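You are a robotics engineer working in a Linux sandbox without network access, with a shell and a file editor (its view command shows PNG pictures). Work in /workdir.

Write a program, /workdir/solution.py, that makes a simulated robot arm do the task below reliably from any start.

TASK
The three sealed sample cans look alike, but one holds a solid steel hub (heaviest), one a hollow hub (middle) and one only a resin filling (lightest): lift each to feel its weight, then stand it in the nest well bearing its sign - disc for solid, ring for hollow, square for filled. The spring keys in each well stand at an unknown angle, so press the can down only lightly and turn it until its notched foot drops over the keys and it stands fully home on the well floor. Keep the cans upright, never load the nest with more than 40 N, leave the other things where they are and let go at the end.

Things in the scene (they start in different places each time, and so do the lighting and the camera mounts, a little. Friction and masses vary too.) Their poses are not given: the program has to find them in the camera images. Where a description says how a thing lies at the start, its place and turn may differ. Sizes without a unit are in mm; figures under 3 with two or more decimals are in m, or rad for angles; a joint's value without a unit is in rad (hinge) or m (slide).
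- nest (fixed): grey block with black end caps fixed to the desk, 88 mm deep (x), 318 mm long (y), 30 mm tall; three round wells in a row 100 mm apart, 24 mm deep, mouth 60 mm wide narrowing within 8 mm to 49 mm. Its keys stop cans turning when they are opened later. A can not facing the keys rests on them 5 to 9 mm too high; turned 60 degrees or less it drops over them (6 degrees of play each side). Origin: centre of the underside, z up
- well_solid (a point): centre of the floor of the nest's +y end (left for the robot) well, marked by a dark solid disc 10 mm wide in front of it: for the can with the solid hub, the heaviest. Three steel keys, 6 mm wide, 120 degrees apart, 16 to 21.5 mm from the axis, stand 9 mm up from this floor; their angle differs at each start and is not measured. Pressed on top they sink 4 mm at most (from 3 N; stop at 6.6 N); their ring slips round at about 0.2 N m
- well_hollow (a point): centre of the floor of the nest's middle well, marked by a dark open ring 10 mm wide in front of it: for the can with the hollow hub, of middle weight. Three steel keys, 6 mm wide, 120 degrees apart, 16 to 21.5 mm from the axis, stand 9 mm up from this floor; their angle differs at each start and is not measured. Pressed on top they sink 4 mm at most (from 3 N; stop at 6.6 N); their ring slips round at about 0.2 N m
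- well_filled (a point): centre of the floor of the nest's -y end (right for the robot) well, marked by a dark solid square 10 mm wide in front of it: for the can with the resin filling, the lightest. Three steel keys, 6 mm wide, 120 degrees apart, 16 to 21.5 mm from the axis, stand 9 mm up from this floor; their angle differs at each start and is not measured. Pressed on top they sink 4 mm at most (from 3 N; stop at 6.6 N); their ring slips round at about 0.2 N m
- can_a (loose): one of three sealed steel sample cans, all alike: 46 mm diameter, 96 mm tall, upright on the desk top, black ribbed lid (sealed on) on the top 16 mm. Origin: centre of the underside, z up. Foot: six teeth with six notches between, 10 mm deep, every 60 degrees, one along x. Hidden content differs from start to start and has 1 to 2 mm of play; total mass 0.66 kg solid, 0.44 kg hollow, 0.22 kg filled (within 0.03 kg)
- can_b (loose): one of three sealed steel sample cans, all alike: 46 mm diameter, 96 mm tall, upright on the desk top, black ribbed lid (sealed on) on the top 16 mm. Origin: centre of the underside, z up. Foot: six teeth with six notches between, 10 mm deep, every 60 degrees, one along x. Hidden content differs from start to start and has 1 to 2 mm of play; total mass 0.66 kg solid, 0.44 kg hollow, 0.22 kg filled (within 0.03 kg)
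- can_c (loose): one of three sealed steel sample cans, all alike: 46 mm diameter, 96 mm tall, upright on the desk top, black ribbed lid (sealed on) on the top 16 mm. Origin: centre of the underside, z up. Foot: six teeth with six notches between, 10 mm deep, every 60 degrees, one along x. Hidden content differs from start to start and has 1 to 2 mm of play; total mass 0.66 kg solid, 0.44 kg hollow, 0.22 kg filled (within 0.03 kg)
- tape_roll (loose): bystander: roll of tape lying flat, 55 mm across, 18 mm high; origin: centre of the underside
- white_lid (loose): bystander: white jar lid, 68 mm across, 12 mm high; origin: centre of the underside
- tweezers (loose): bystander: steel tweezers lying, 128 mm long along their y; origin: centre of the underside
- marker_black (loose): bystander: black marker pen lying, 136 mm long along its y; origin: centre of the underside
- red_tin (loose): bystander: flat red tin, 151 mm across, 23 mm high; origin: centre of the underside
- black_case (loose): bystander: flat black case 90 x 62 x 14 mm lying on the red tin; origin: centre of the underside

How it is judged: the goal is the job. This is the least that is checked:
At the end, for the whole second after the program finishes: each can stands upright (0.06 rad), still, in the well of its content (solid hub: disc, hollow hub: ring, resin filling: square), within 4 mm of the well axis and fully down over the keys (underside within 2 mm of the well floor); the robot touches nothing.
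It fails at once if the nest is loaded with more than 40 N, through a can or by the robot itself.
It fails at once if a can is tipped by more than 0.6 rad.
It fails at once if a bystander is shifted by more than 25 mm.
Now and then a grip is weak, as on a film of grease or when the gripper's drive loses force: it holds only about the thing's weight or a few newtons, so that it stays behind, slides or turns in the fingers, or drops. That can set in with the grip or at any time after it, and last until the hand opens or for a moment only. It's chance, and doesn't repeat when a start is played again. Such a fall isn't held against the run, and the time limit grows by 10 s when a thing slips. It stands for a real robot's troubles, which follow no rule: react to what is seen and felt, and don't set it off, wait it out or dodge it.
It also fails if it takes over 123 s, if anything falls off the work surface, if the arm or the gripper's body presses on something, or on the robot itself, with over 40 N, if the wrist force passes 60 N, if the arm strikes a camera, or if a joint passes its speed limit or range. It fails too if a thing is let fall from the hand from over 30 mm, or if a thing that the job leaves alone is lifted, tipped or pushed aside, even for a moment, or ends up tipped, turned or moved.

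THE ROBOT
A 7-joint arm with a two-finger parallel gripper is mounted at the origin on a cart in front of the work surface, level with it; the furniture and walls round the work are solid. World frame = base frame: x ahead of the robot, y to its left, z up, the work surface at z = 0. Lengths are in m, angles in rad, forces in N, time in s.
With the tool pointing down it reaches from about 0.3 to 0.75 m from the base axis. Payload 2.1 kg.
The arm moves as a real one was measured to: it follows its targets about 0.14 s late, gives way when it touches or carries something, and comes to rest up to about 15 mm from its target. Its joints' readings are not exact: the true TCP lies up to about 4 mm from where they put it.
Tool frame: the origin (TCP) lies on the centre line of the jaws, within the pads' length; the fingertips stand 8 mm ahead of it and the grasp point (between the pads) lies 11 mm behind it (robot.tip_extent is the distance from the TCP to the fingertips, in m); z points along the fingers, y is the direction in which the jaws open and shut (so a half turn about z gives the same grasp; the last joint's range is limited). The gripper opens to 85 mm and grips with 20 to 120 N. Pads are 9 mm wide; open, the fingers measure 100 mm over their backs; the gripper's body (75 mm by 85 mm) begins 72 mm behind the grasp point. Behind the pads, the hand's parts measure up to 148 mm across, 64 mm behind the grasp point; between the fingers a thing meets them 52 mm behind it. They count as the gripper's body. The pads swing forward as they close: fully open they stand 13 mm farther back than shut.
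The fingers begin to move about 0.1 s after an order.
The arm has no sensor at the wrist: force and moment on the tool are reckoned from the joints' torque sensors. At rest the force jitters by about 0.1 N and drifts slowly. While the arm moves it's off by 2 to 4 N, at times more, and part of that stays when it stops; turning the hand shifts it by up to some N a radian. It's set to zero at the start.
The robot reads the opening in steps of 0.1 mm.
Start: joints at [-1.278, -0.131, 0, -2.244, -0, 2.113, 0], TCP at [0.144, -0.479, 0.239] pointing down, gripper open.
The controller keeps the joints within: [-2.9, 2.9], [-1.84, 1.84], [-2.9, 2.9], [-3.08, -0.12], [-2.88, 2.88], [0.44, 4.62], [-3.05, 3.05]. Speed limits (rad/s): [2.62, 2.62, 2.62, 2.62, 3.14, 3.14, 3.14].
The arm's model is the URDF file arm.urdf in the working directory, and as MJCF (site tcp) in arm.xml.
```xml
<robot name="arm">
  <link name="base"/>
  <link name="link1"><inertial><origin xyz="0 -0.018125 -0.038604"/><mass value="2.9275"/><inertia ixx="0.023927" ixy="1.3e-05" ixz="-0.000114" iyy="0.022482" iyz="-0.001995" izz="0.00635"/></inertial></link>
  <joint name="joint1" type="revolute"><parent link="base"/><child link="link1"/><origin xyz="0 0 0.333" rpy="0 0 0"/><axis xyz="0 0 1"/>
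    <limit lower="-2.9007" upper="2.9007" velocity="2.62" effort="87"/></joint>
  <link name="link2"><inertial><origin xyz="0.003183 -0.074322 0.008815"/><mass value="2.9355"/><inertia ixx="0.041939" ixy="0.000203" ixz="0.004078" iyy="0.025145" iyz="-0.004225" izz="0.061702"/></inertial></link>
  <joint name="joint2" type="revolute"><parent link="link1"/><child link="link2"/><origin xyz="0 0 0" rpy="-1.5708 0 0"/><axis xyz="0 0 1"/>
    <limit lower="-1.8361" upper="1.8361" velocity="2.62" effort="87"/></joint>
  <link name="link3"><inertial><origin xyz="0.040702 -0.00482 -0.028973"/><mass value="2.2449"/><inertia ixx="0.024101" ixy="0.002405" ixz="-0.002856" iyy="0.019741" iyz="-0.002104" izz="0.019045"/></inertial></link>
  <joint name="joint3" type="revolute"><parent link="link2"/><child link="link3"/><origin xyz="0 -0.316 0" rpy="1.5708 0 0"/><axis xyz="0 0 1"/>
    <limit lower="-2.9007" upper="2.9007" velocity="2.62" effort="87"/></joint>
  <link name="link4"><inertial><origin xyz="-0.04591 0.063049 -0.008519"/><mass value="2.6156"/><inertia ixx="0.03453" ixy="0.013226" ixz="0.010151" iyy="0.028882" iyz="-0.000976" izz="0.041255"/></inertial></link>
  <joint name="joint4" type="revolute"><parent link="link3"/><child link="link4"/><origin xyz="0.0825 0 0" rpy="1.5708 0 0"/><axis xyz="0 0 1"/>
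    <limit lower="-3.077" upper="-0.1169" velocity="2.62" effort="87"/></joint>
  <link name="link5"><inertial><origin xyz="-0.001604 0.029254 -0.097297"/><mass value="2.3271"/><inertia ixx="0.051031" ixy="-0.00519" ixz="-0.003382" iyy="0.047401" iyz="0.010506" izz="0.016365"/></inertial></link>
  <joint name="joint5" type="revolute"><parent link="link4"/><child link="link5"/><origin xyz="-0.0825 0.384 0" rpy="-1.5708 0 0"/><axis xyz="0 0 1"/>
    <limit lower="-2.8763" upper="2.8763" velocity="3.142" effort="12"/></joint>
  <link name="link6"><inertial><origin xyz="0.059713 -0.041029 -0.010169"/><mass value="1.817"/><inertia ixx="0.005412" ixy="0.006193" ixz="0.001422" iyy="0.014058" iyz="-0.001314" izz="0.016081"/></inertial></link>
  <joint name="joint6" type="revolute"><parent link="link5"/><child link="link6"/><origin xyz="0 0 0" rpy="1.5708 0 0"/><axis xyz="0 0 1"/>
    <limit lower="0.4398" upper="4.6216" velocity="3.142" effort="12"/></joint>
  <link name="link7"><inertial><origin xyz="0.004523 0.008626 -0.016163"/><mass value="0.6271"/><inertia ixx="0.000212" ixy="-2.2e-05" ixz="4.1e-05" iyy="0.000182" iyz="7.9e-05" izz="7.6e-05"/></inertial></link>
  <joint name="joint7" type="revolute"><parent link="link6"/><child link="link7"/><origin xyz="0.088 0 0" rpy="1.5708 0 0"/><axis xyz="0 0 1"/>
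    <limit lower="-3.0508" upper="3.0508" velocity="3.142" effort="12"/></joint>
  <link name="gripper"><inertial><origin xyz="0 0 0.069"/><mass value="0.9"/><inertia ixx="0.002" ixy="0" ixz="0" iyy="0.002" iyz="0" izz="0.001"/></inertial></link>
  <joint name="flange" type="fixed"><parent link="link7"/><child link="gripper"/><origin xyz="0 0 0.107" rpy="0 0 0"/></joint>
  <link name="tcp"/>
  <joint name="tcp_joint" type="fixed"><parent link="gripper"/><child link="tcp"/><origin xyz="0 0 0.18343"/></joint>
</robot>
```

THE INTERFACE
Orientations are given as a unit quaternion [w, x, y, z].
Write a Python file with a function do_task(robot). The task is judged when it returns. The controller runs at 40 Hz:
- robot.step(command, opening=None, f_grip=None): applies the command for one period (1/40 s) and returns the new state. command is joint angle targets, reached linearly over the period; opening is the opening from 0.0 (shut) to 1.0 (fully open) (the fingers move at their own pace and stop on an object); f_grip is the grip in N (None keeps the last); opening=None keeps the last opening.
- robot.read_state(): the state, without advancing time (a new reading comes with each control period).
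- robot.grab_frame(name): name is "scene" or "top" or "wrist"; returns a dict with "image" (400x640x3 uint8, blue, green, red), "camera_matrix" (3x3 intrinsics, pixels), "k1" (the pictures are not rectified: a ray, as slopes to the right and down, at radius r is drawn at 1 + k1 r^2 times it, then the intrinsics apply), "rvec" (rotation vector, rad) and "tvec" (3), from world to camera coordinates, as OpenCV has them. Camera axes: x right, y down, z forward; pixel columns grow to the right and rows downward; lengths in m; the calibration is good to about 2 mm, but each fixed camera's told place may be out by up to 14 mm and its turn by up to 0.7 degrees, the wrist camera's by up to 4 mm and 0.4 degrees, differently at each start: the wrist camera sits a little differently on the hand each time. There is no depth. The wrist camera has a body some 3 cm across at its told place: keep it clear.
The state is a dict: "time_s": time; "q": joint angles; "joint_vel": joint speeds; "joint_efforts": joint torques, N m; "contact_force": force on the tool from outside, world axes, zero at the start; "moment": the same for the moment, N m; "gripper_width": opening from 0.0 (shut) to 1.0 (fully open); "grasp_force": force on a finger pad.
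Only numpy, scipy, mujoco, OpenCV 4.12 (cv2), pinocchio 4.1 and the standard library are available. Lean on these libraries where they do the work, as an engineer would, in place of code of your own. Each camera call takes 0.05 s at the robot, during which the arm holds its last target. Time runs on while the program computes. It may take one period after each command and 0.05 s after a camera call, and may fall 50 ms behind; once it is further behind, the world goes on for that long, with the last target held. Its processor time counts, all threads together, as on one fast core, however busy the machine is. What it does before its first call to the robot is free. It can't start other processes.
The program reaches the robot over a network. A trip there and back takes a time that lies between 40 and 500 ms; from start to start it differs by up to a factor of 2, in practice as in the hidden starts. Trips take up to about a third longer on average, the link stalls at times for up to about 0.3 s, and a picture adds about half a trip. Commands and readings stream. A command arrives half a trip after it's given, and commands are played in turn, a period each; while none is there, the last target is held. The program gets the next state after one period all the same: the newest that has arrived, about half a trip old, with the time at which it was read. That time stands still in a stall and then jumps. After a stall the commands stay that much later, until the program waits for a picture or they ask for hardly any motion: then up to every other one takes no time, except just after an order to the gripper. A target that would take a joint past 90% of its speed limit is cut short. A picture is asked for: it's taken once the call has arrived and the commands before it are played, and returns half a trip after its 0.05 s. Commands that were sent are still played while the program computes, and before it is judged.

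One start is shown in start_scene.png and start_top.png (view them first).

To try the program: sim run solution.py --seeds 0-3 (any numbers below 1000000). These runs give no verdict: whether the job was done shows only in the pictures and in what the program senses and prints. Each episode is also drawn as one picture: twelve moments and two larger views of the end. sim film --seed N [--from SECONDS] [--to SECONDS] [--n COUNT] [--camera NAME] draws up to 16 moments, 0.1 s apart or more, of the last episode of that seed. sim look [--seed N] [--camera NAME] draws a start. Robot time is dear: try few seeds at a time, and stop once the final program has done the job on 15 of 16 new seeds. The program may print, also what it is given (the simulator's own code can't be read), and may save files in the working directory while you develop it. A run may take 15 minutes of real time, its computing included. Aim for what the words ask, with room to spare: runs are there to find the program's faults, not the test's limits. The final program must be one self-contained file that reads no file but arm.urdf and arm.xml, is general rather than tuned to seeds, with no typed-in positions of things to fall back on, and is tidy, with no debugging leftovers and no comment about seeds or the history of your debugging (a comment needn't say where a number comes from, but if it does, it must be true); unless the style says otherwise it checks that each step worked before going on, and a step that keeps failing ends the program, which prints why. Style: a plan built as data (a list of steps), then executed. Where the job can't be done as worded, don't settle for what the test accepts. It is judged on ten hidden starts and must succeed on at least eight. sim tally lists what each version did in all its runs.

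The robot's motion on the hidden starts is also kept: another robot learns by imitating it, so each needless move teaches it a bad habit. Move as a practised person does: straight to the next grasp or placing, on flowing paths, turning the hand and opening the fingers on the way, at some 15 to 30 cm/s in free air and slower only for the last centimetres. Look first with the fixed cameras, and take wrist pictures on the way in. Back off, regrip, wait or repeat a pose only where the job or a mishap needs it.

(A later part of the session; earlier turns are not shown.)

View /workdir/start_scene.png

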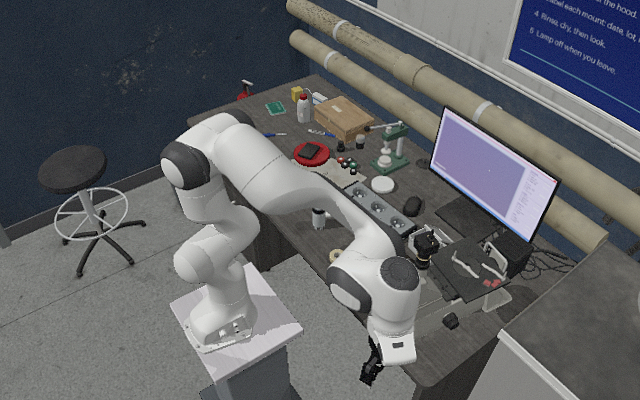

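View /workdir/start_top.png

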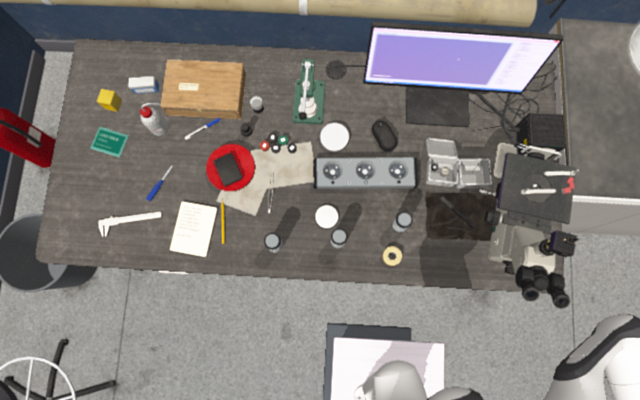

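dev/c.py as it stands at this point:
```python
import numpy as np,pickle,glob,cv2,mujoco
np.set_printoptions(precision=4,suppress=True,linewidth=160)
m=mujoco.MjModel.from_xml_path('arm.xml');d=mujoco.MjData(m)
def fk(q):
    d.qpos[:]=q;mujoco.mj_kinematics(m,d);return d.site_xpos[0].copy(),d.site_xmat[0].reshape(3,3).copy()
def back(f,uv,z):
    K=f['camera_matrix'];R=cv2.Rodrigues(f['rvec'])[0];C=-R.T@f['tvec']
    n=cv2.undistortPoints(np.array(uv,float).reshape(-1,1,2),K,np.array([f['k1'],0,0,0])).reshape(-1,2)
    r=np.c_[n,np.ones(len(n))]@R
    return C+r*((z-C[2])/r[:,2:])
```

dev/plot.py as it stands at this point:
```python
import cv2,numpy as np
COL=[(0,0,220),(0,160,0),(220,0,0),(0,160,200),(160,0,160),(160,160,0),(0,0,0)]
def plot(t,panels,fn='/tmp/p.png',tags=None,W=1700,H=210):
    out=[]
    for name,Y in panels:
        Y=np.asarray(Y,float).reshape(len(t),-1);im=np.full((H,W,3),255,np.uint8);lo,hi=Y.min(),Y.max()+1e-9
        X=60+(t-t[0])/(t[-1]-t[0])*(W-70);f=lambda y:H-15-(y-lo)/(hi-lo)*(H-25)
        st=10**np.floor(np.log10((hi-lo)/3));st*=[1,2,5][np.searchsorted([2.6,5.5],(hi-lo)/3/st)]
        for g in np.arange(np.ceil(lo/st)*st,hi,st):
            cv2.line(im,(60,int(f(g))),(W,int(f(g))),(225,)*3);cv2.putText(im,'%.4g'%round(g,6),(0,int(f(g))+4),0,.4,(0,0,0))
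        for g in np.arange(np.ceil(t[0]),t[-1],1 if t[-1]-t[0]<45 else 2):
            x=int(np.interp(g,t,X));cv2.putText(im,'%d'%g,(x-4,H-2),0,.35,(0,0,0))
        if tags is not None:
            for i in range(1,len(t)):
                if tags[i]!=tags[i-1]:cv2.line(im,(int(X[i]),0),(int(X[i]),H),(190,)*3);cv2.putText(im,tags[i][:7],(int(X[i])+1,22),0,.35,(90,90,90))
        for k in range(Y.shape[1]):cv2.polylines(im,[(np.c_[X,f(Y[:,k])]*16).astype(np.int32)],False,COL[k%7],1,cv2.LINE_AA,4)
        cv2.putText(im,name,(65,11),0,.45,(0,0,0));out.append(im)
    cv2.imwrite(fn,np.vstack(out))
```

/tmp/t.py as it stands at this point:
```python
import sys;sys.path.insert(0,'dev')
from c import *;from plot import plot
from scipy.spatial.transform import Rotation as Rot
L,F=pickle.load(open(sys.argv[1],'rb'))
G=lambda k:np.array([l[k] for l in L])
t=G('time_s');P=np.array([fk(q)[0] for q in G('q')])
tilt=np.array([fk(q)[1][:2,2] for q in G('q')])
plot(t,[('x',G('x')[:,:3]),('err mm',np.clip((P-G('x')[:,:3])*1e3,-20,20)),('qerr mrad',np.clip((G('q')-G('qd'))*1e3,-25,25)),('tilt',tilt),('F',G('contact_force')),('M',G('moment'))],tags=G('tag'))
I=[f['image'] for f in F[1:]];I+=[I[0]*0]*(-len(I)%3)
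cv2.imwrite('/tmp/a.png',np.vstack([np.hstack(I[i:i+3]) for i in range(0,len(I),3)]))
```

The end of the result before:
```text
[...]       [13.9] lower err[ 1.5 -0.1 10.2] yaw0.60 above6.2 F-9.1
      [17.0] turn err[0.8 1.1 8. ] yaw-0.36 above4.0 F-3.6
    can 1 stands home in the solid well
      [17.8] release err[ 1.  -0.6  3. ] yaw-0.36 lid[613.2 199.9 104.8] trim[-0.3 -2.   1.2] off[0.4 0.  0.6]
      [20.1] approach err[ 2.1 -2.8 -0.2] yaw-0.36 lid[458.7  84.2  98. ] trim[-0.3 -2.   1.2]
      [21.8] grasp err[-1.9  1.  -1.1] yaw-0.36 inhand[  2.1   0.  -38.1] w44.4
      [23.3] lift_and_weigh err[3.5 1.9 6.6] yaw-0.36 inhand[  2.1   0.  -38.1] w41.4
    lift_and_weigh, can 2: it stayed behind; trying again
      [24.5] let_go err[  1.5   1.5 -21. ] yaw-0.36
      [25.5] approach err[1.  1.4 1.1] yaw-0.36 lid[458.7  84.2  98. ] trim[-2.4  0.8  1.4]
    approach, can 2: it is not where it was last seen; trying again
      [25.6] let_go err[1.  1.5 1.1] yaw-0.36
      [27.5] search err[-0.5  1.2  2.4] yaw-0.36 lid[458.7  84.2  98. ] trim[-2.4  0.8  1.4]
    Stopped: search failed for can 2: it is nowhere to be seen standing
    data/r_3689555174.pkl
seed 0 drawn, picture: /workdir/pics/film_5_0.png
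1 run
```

```bash
cd /workdir; cat > dev/show.py <<'E'
import sys;sys.path.insert(0,'dev')
from c import *;from plot import plot
L,F=pickle.load(open(sys.argv[1],'rb'))
t0,t1=(float(x) for x in sys.argv[2:4]) if len(sys.argv)>2 else (0,999)
L=[l for l in L if t0<=l['time_s']<=t1];F=[f for f in F if t0<=f['s']['time_s']<=t1 and f['name']=='wrist']
G=lambda k:np.array([l[k] for l in L])
t=G('time_s');P=np.array([fk(q)[0] for q in G('q')])
tilt=np.array([fk(q)[1][:2,2] for q in G('q')]);yaw=np.array([np.arctan2(*fk(q)[1][1::-1,0]) for q in G('q')])
sp=np.r_[0,np.linalg.norm(np.diff(G('x')[:,:3],axis=0),axis=1)*40]
plot(t,[('z',np.clip(np.c_[P[:,2],G('x')[:,2]],0,.17)),('err mm',np.clip((P-G('x')[:,:3])*1e3,-12,12)),('speed,yaw/4',np.c_[sp,yaw/4]),('tilt',tilt),('F',G('contact_force')),('Mz',G('moment')[:,2]),('grip',np.c_[G('gripper_width')*85,G('grasp_force')])],tags=G('tag'),H=190)
I=[cv2.putText(f['image'].copy(),f"{f['tag']} {f['s']['time_s']:.1f}",(5,20),0,.7,(0,255,255),2) for f in F][:12];I+=[I[0]*0]*(-len(I)%3)
cv2.imwrite('/tmp/a.png',np.vstack([np.hstack(I[i:i+3]) for i in range(0,len(I),3)]))
E
python dev/show.py data/r_3689555174.pkl
```

View /tmp/a.png

View /tmp/p.png

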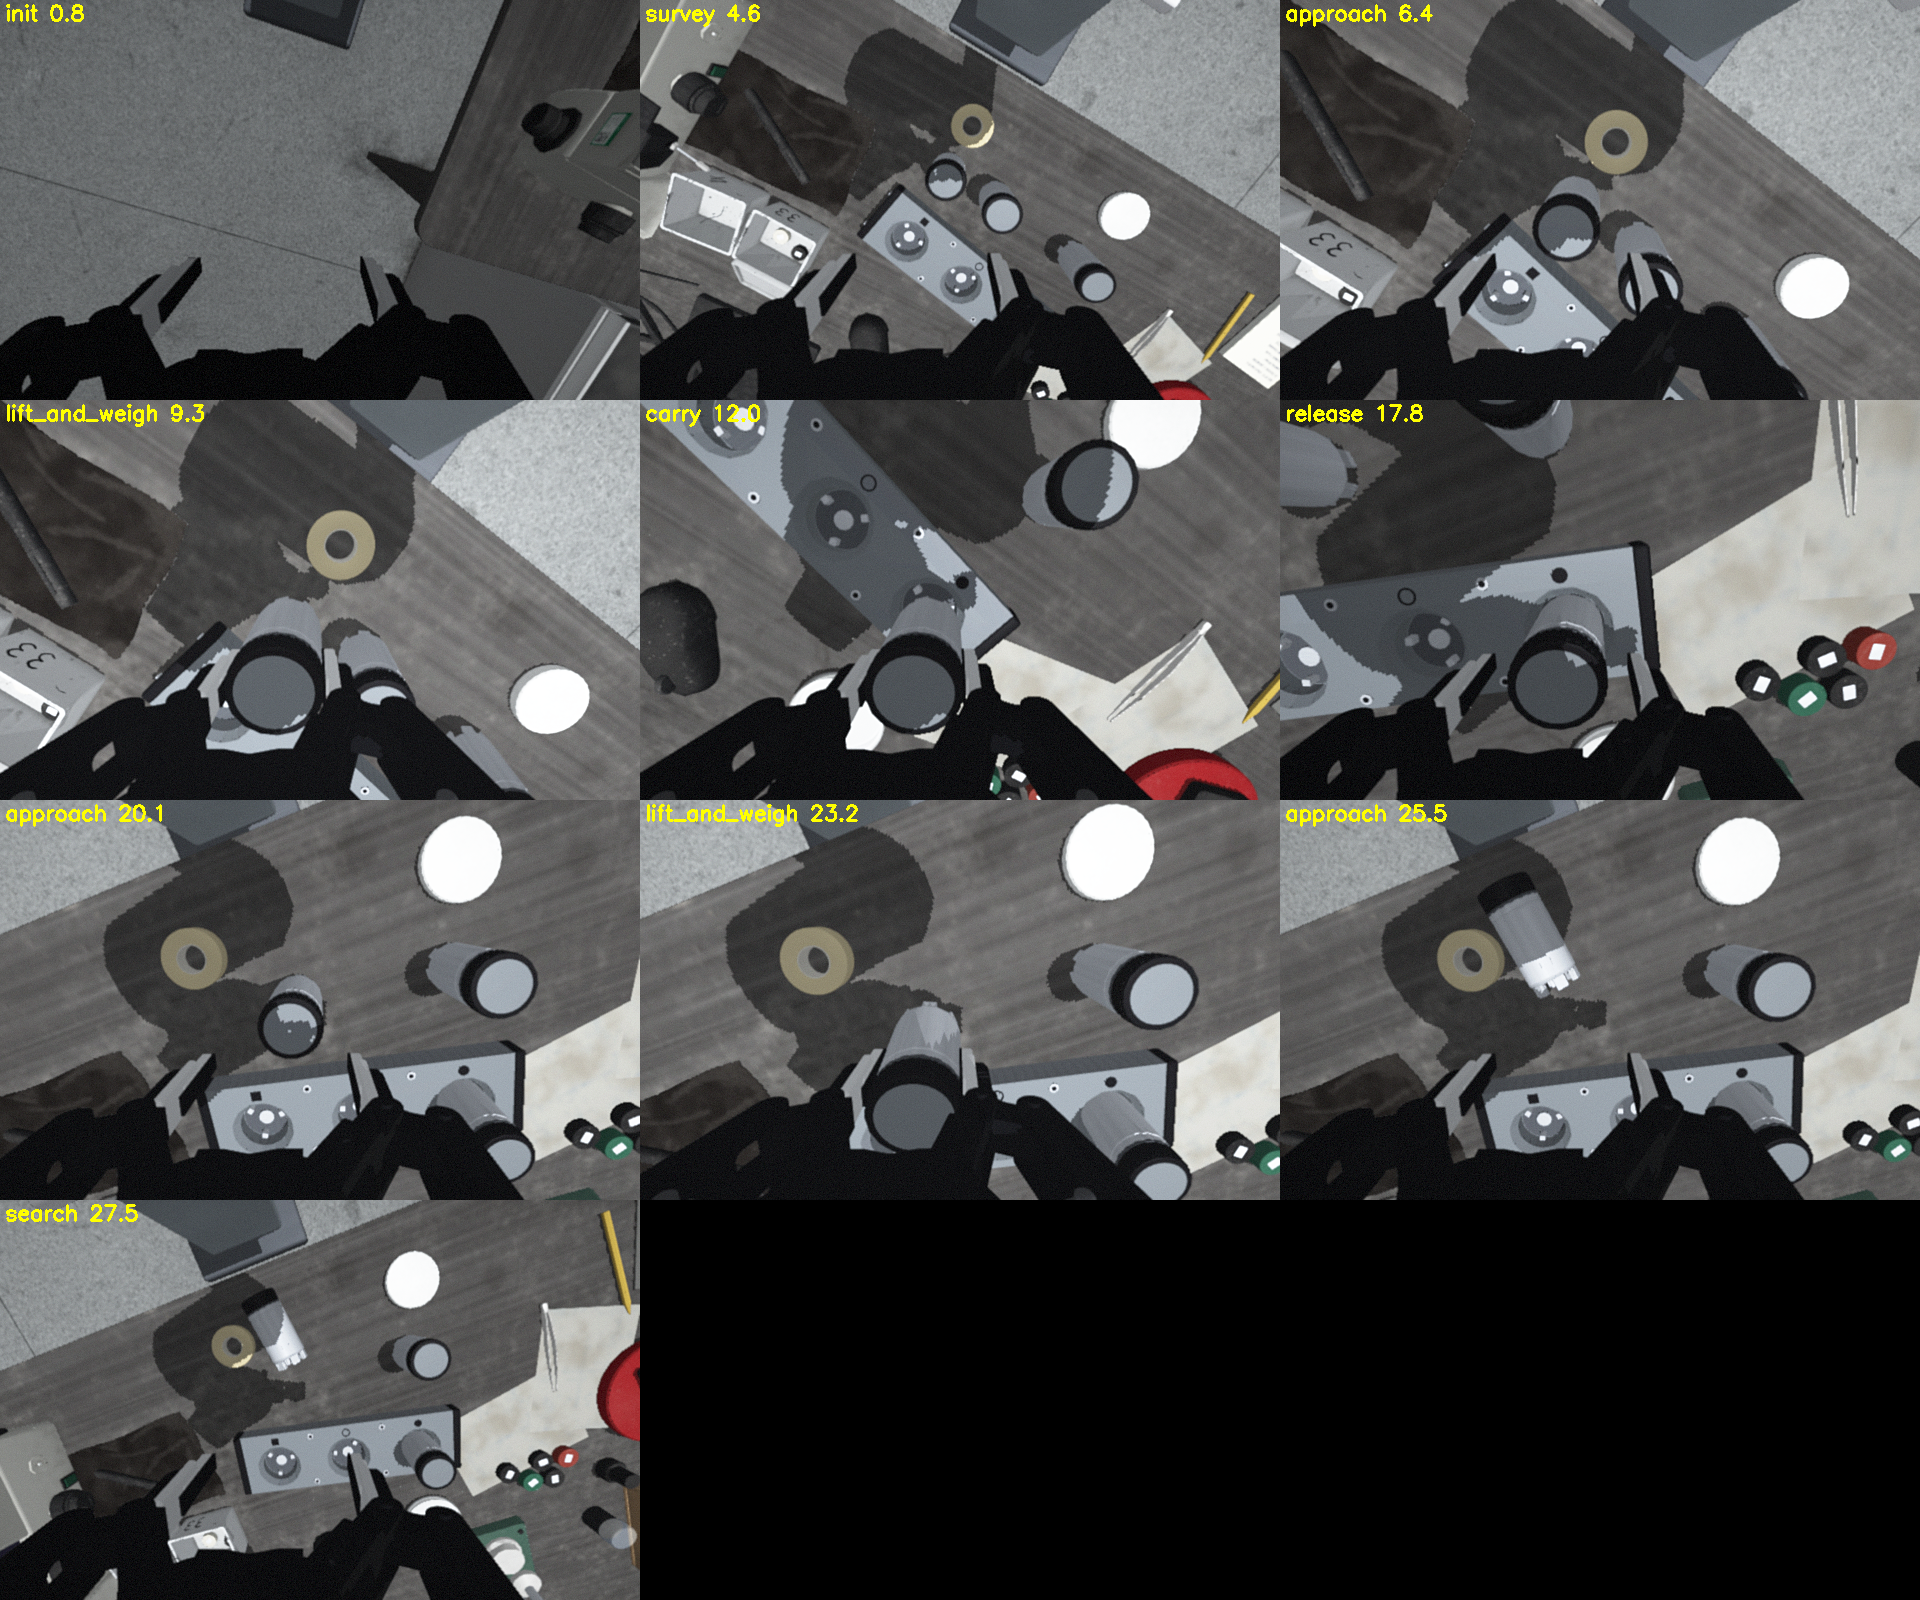

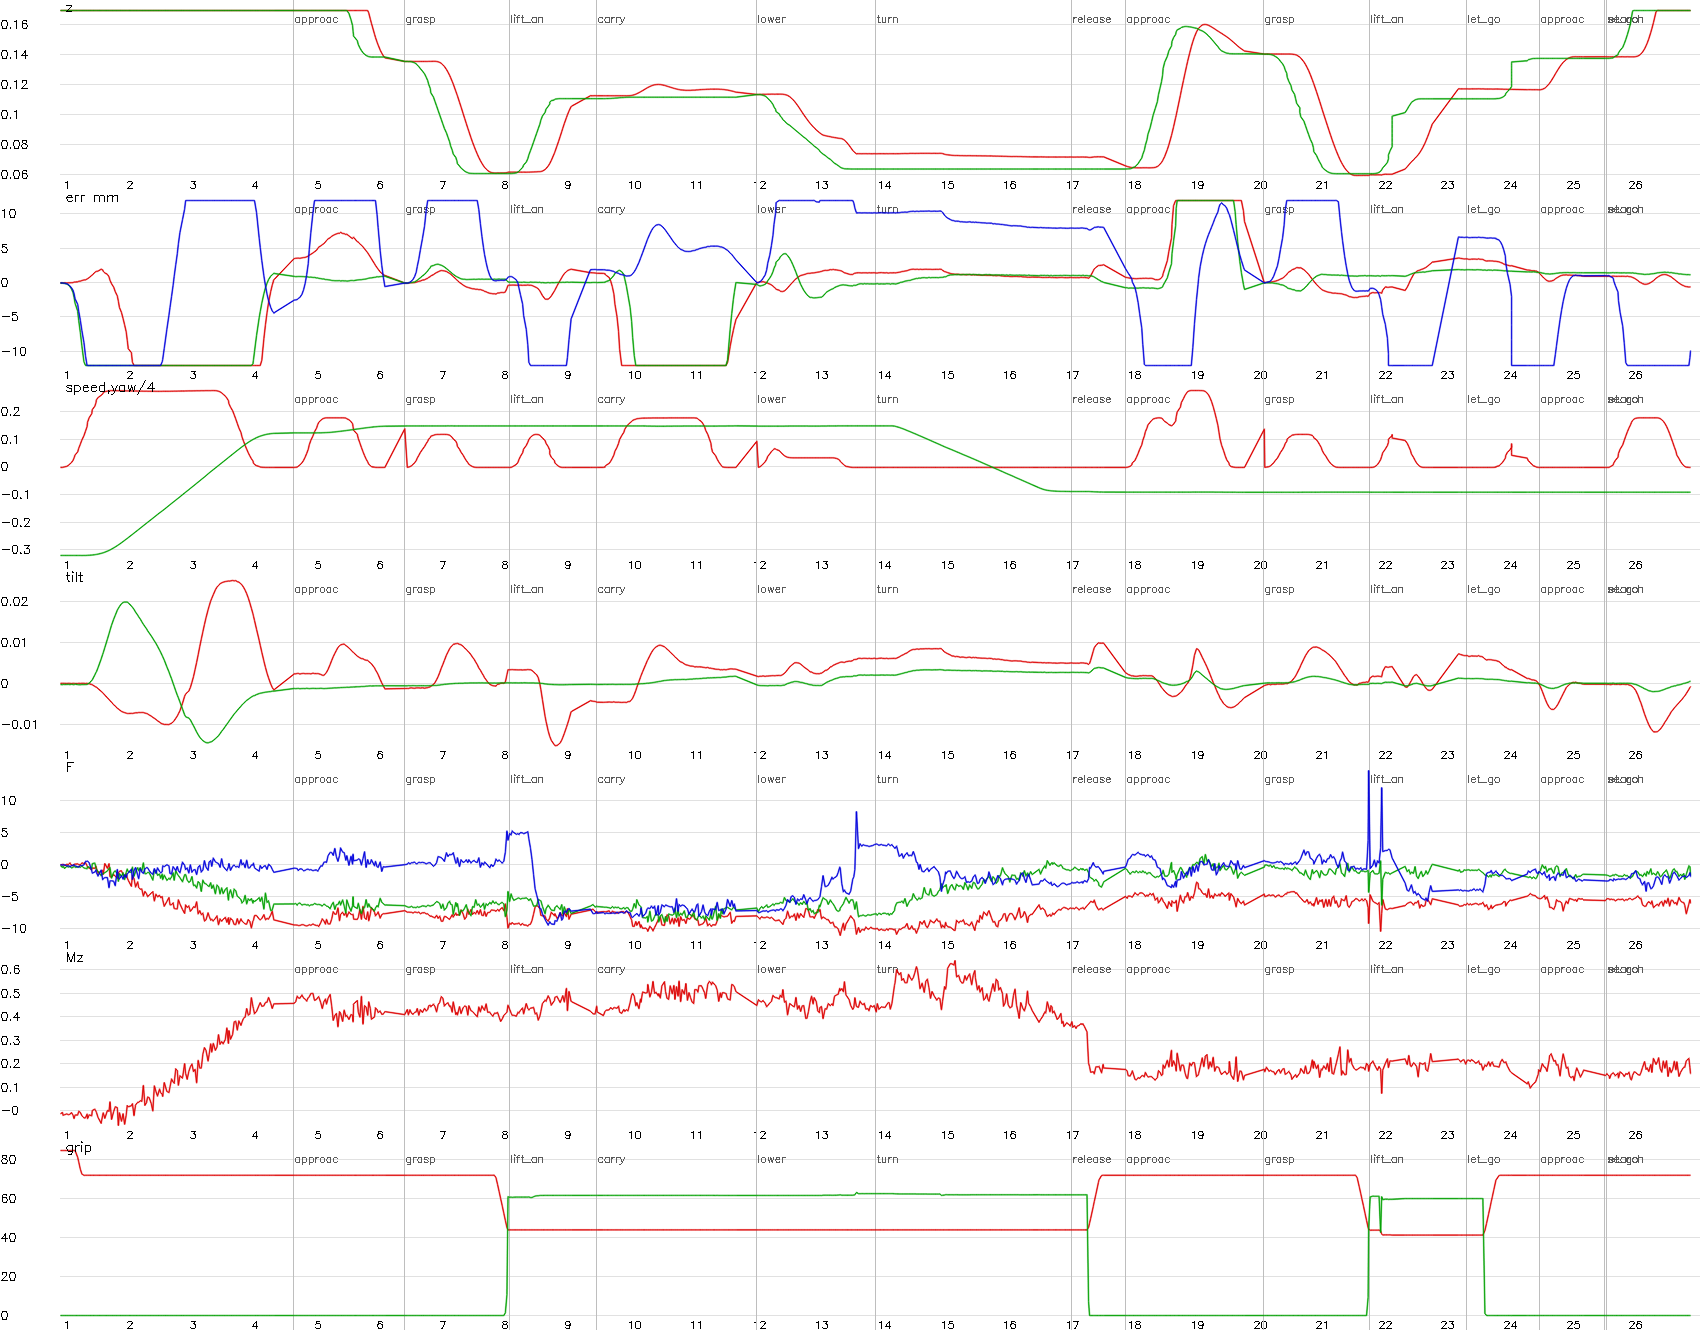

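```bash
cd /workdir; sim film --seed 0 --from 21.5 --to 22.6 --n 12 --camera wrist; python - <<'E'
import pickle,numpy as np
np.set_printoptions(precision=2,suppress=True)
L,F=pickle.load(open('data/r_3689555174.pkl','rb'))
for l in L:
    if 21.5<l['time_s']<22.3 or 7.9<l['time_s']<8.15:print('%.3f %.1f %.1f'%(l['time_s'],l['gripper_width']*85,l['grasp_force']),l['contact_force'],l['moment'],l['tag'])
E
```

```text
picture: /workdir/pics/part_0_0.png
7.908 60.1 0.0 [-6.83 -5.96  0.56] [-0.97  1.29  0.38] grasp
7.933 56.5 0.0 [-6.68 -5.87  0.32] [-1.    1.3   0.39] grasp
7.958 52.7 0.0 [-7.16 -6.09  0.62] [-1.02  1.33  0.41] grasp
7.983 48.9 1.4 [-6.1  -8.08  2.05] [-1.7   0.95  0.42] grasp
8.008 45.3 10.7 [-8.16 -7.09  5.33] [-1.45  1.46  0.42] grasp
8.025 44.1 61.2 [-9.86 -4.12  3.91] [-0.06  2.5   0.45] grasp
8.050 44.1 60.9 [-9.12 -5.72  4.93] [-0.81  2.07  0.44] lift_and_weigh
8.075 44.1 60.9 [-9.26 -4.52  4.74] [-0.53  2.07  0.42] lift_and_weigh
8.092 44.1 60.9 [-9.01 -5.04  5.34] [-0.72  2.08  0.41] lift_and_weigh
8.117 44.1 60.9 [-9.26 -5.53  5.1 ] [-0.7   2.13  0.41] lift_and_weigh
21.508 72.2 0.0 [-5.72 -0.32 -0.29] [-0.05  1.02  0.2 ] grasp
21.542 72.2 0.0 [-5.58 -0.9  -0.2 ] [-0.11  0.99  0.18] grasp
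21.567 72.2 0.0 [-5.26 -0.87 -0.66] [-0.17  1.    0.18] grasp
21.592 70.9 0.0 [-5.33 -1.2  -0.52] [-0.17  1.    0.18] grasp
21.625 66.3 0.0 [-5.6  -1.29 -0.62] [-0.22  1.01  0.18] grasp
21.650 62.7 0.0 [-5.51 -0.91 -0.44] [-0.2   1.04  0.19] grasp
21.667 60.1 0.0 [-5.32 -0.94 -0.75] [-0.18  1.02  0.19] grasp
21.692 56.5 0.0 [-5.6  -0.94 -0.63] [-0.17  1.04  0.19] grasp
21.717 52.7 0.0 [-5.32 -1.03 -0.59] [-0.19  1.03  0.18] grasp
21.742 48.9 0.0 [-5.58 -0.99 -0.68] [-0.15  1.02  0.2 ] grasp
21.767 45.3 9.4 [-6.68 -0.83  3.88] [-0.11  1.22  0.2 ] grasp
21.775 44.4 44.9 [-9.17 -4.25 14.83] [-1.14  1.87  0.17] grasp
21.800 44.0 61.1 [-4.66 -1.26 -0.56] [-0.21  0.84  0.2 ] lift_and_weigh
21.842 44.0 61.4 [-5.66 -0.85 -0.02] [-0.12  1.08  0.21] lift_and_weigh
21.867 44.0 61.4 [-5.85 -1.35  0.79] [-0.23  1.07  0.2 ] lift_and_weigh
21.892 44.0 61.4 [-5.97 -1.38 -0.27] [-0.21  1.04  0.19] lift_and_weigh
21.917 44.0 61.4 [-6.12 -1.39  0.66] [-0.19  1.06  0.18] lift_and_weigh
21.942 44.0 61.4 [-5.91 -1.26  0.34] [-0.19  1.03  0.19] lift_and_weigh
21.967 43.6 42.9 [-10.4    0.65   2.73] [0.45 2.17 0.18] lift_and_weigh
21.983 41.9 61.2 [-7.58 -6.26 12.14] [-2.43  1.12  0.08] lift_and_weigh
22.000 41.5 59.7 [-5.38 -2.22  2.12] [-0.46  0.86  0.18] lift_and_weigh
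22.042 41.5 59.9 [-6.9  -1.13  2.27] [-0.23  1.23  0.2 ] lift_and_weigh
22.075 41.5 59.9 [-6.98 -1.27  2.29] [-0.29  1.26  0.22] lift_and_weigh
22.092 41.5 59.8 [-6.89 -1.24  2.48] [-0.27  1.31  0.19] lift_and_weigh
22.092 41.5 59.8 [-6.89 -1.24  2.48] [-0.27  1.31  0.19] lift_and_weigh
22.117 41.5 59.8 [-6.78 -1.41  2.37] [-0.32  1.25  0.22] lift_and_weigh
22.150 41.4 59.8 [-6.81 -1.23  1.12] [-0.28  1.2   0.21] lift_and_weigh
22.150 41.4 59.8 [-6.81 -1.23  1.12] [-0.28  1.2   0.21] lift_and_weigh
22.150 41.4 59.8 [-6.81 -1.23  1.12] [-0.28  1.2   0.21] lift_and_weigh
22.150 41.4 59.8 [-6.81 -1.23  1.12] [-0.28  1.2   0.21] lift_and_weigh
22.150 41.4 59.8 [-6.81 -1.23  1.12] [-0.28  1.2   0.21] lift_and_weigh
22.150 41.4 59.8 [-6.81 -1.23  1.12] [-0.28  1.2   0.21] lift_and_weigh
22.150 41.4 59.8 [-6.81 -1.23  1.12] [-0.28  1.2   0.21] lift_and_weigh
22.150 41.4 59.8 [-6.81 -1.23  1.12] [-0.28  1.2   0.21] lift_and_weigh
```

View /workdir/pics/part_0_0.png

```bash
cd /workdir; python - <<'E'
import pickle,numpy as np,cv2
L,F=pickle.load(open('data/r_3689555174.pkl','rb'))
I=[cv2.resize(cv2.convertScaleAbs(f['image'][180:380,190:390],alpha=2),None,fx=4,fy=4,interpolation=cv2.INTER_CUBIC) for f in F if f['tag']=='lift_and_weigh']
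cv2.imwrite('/tmp/a.png',np.hstack(I))
E
```

View /tmp/a.png

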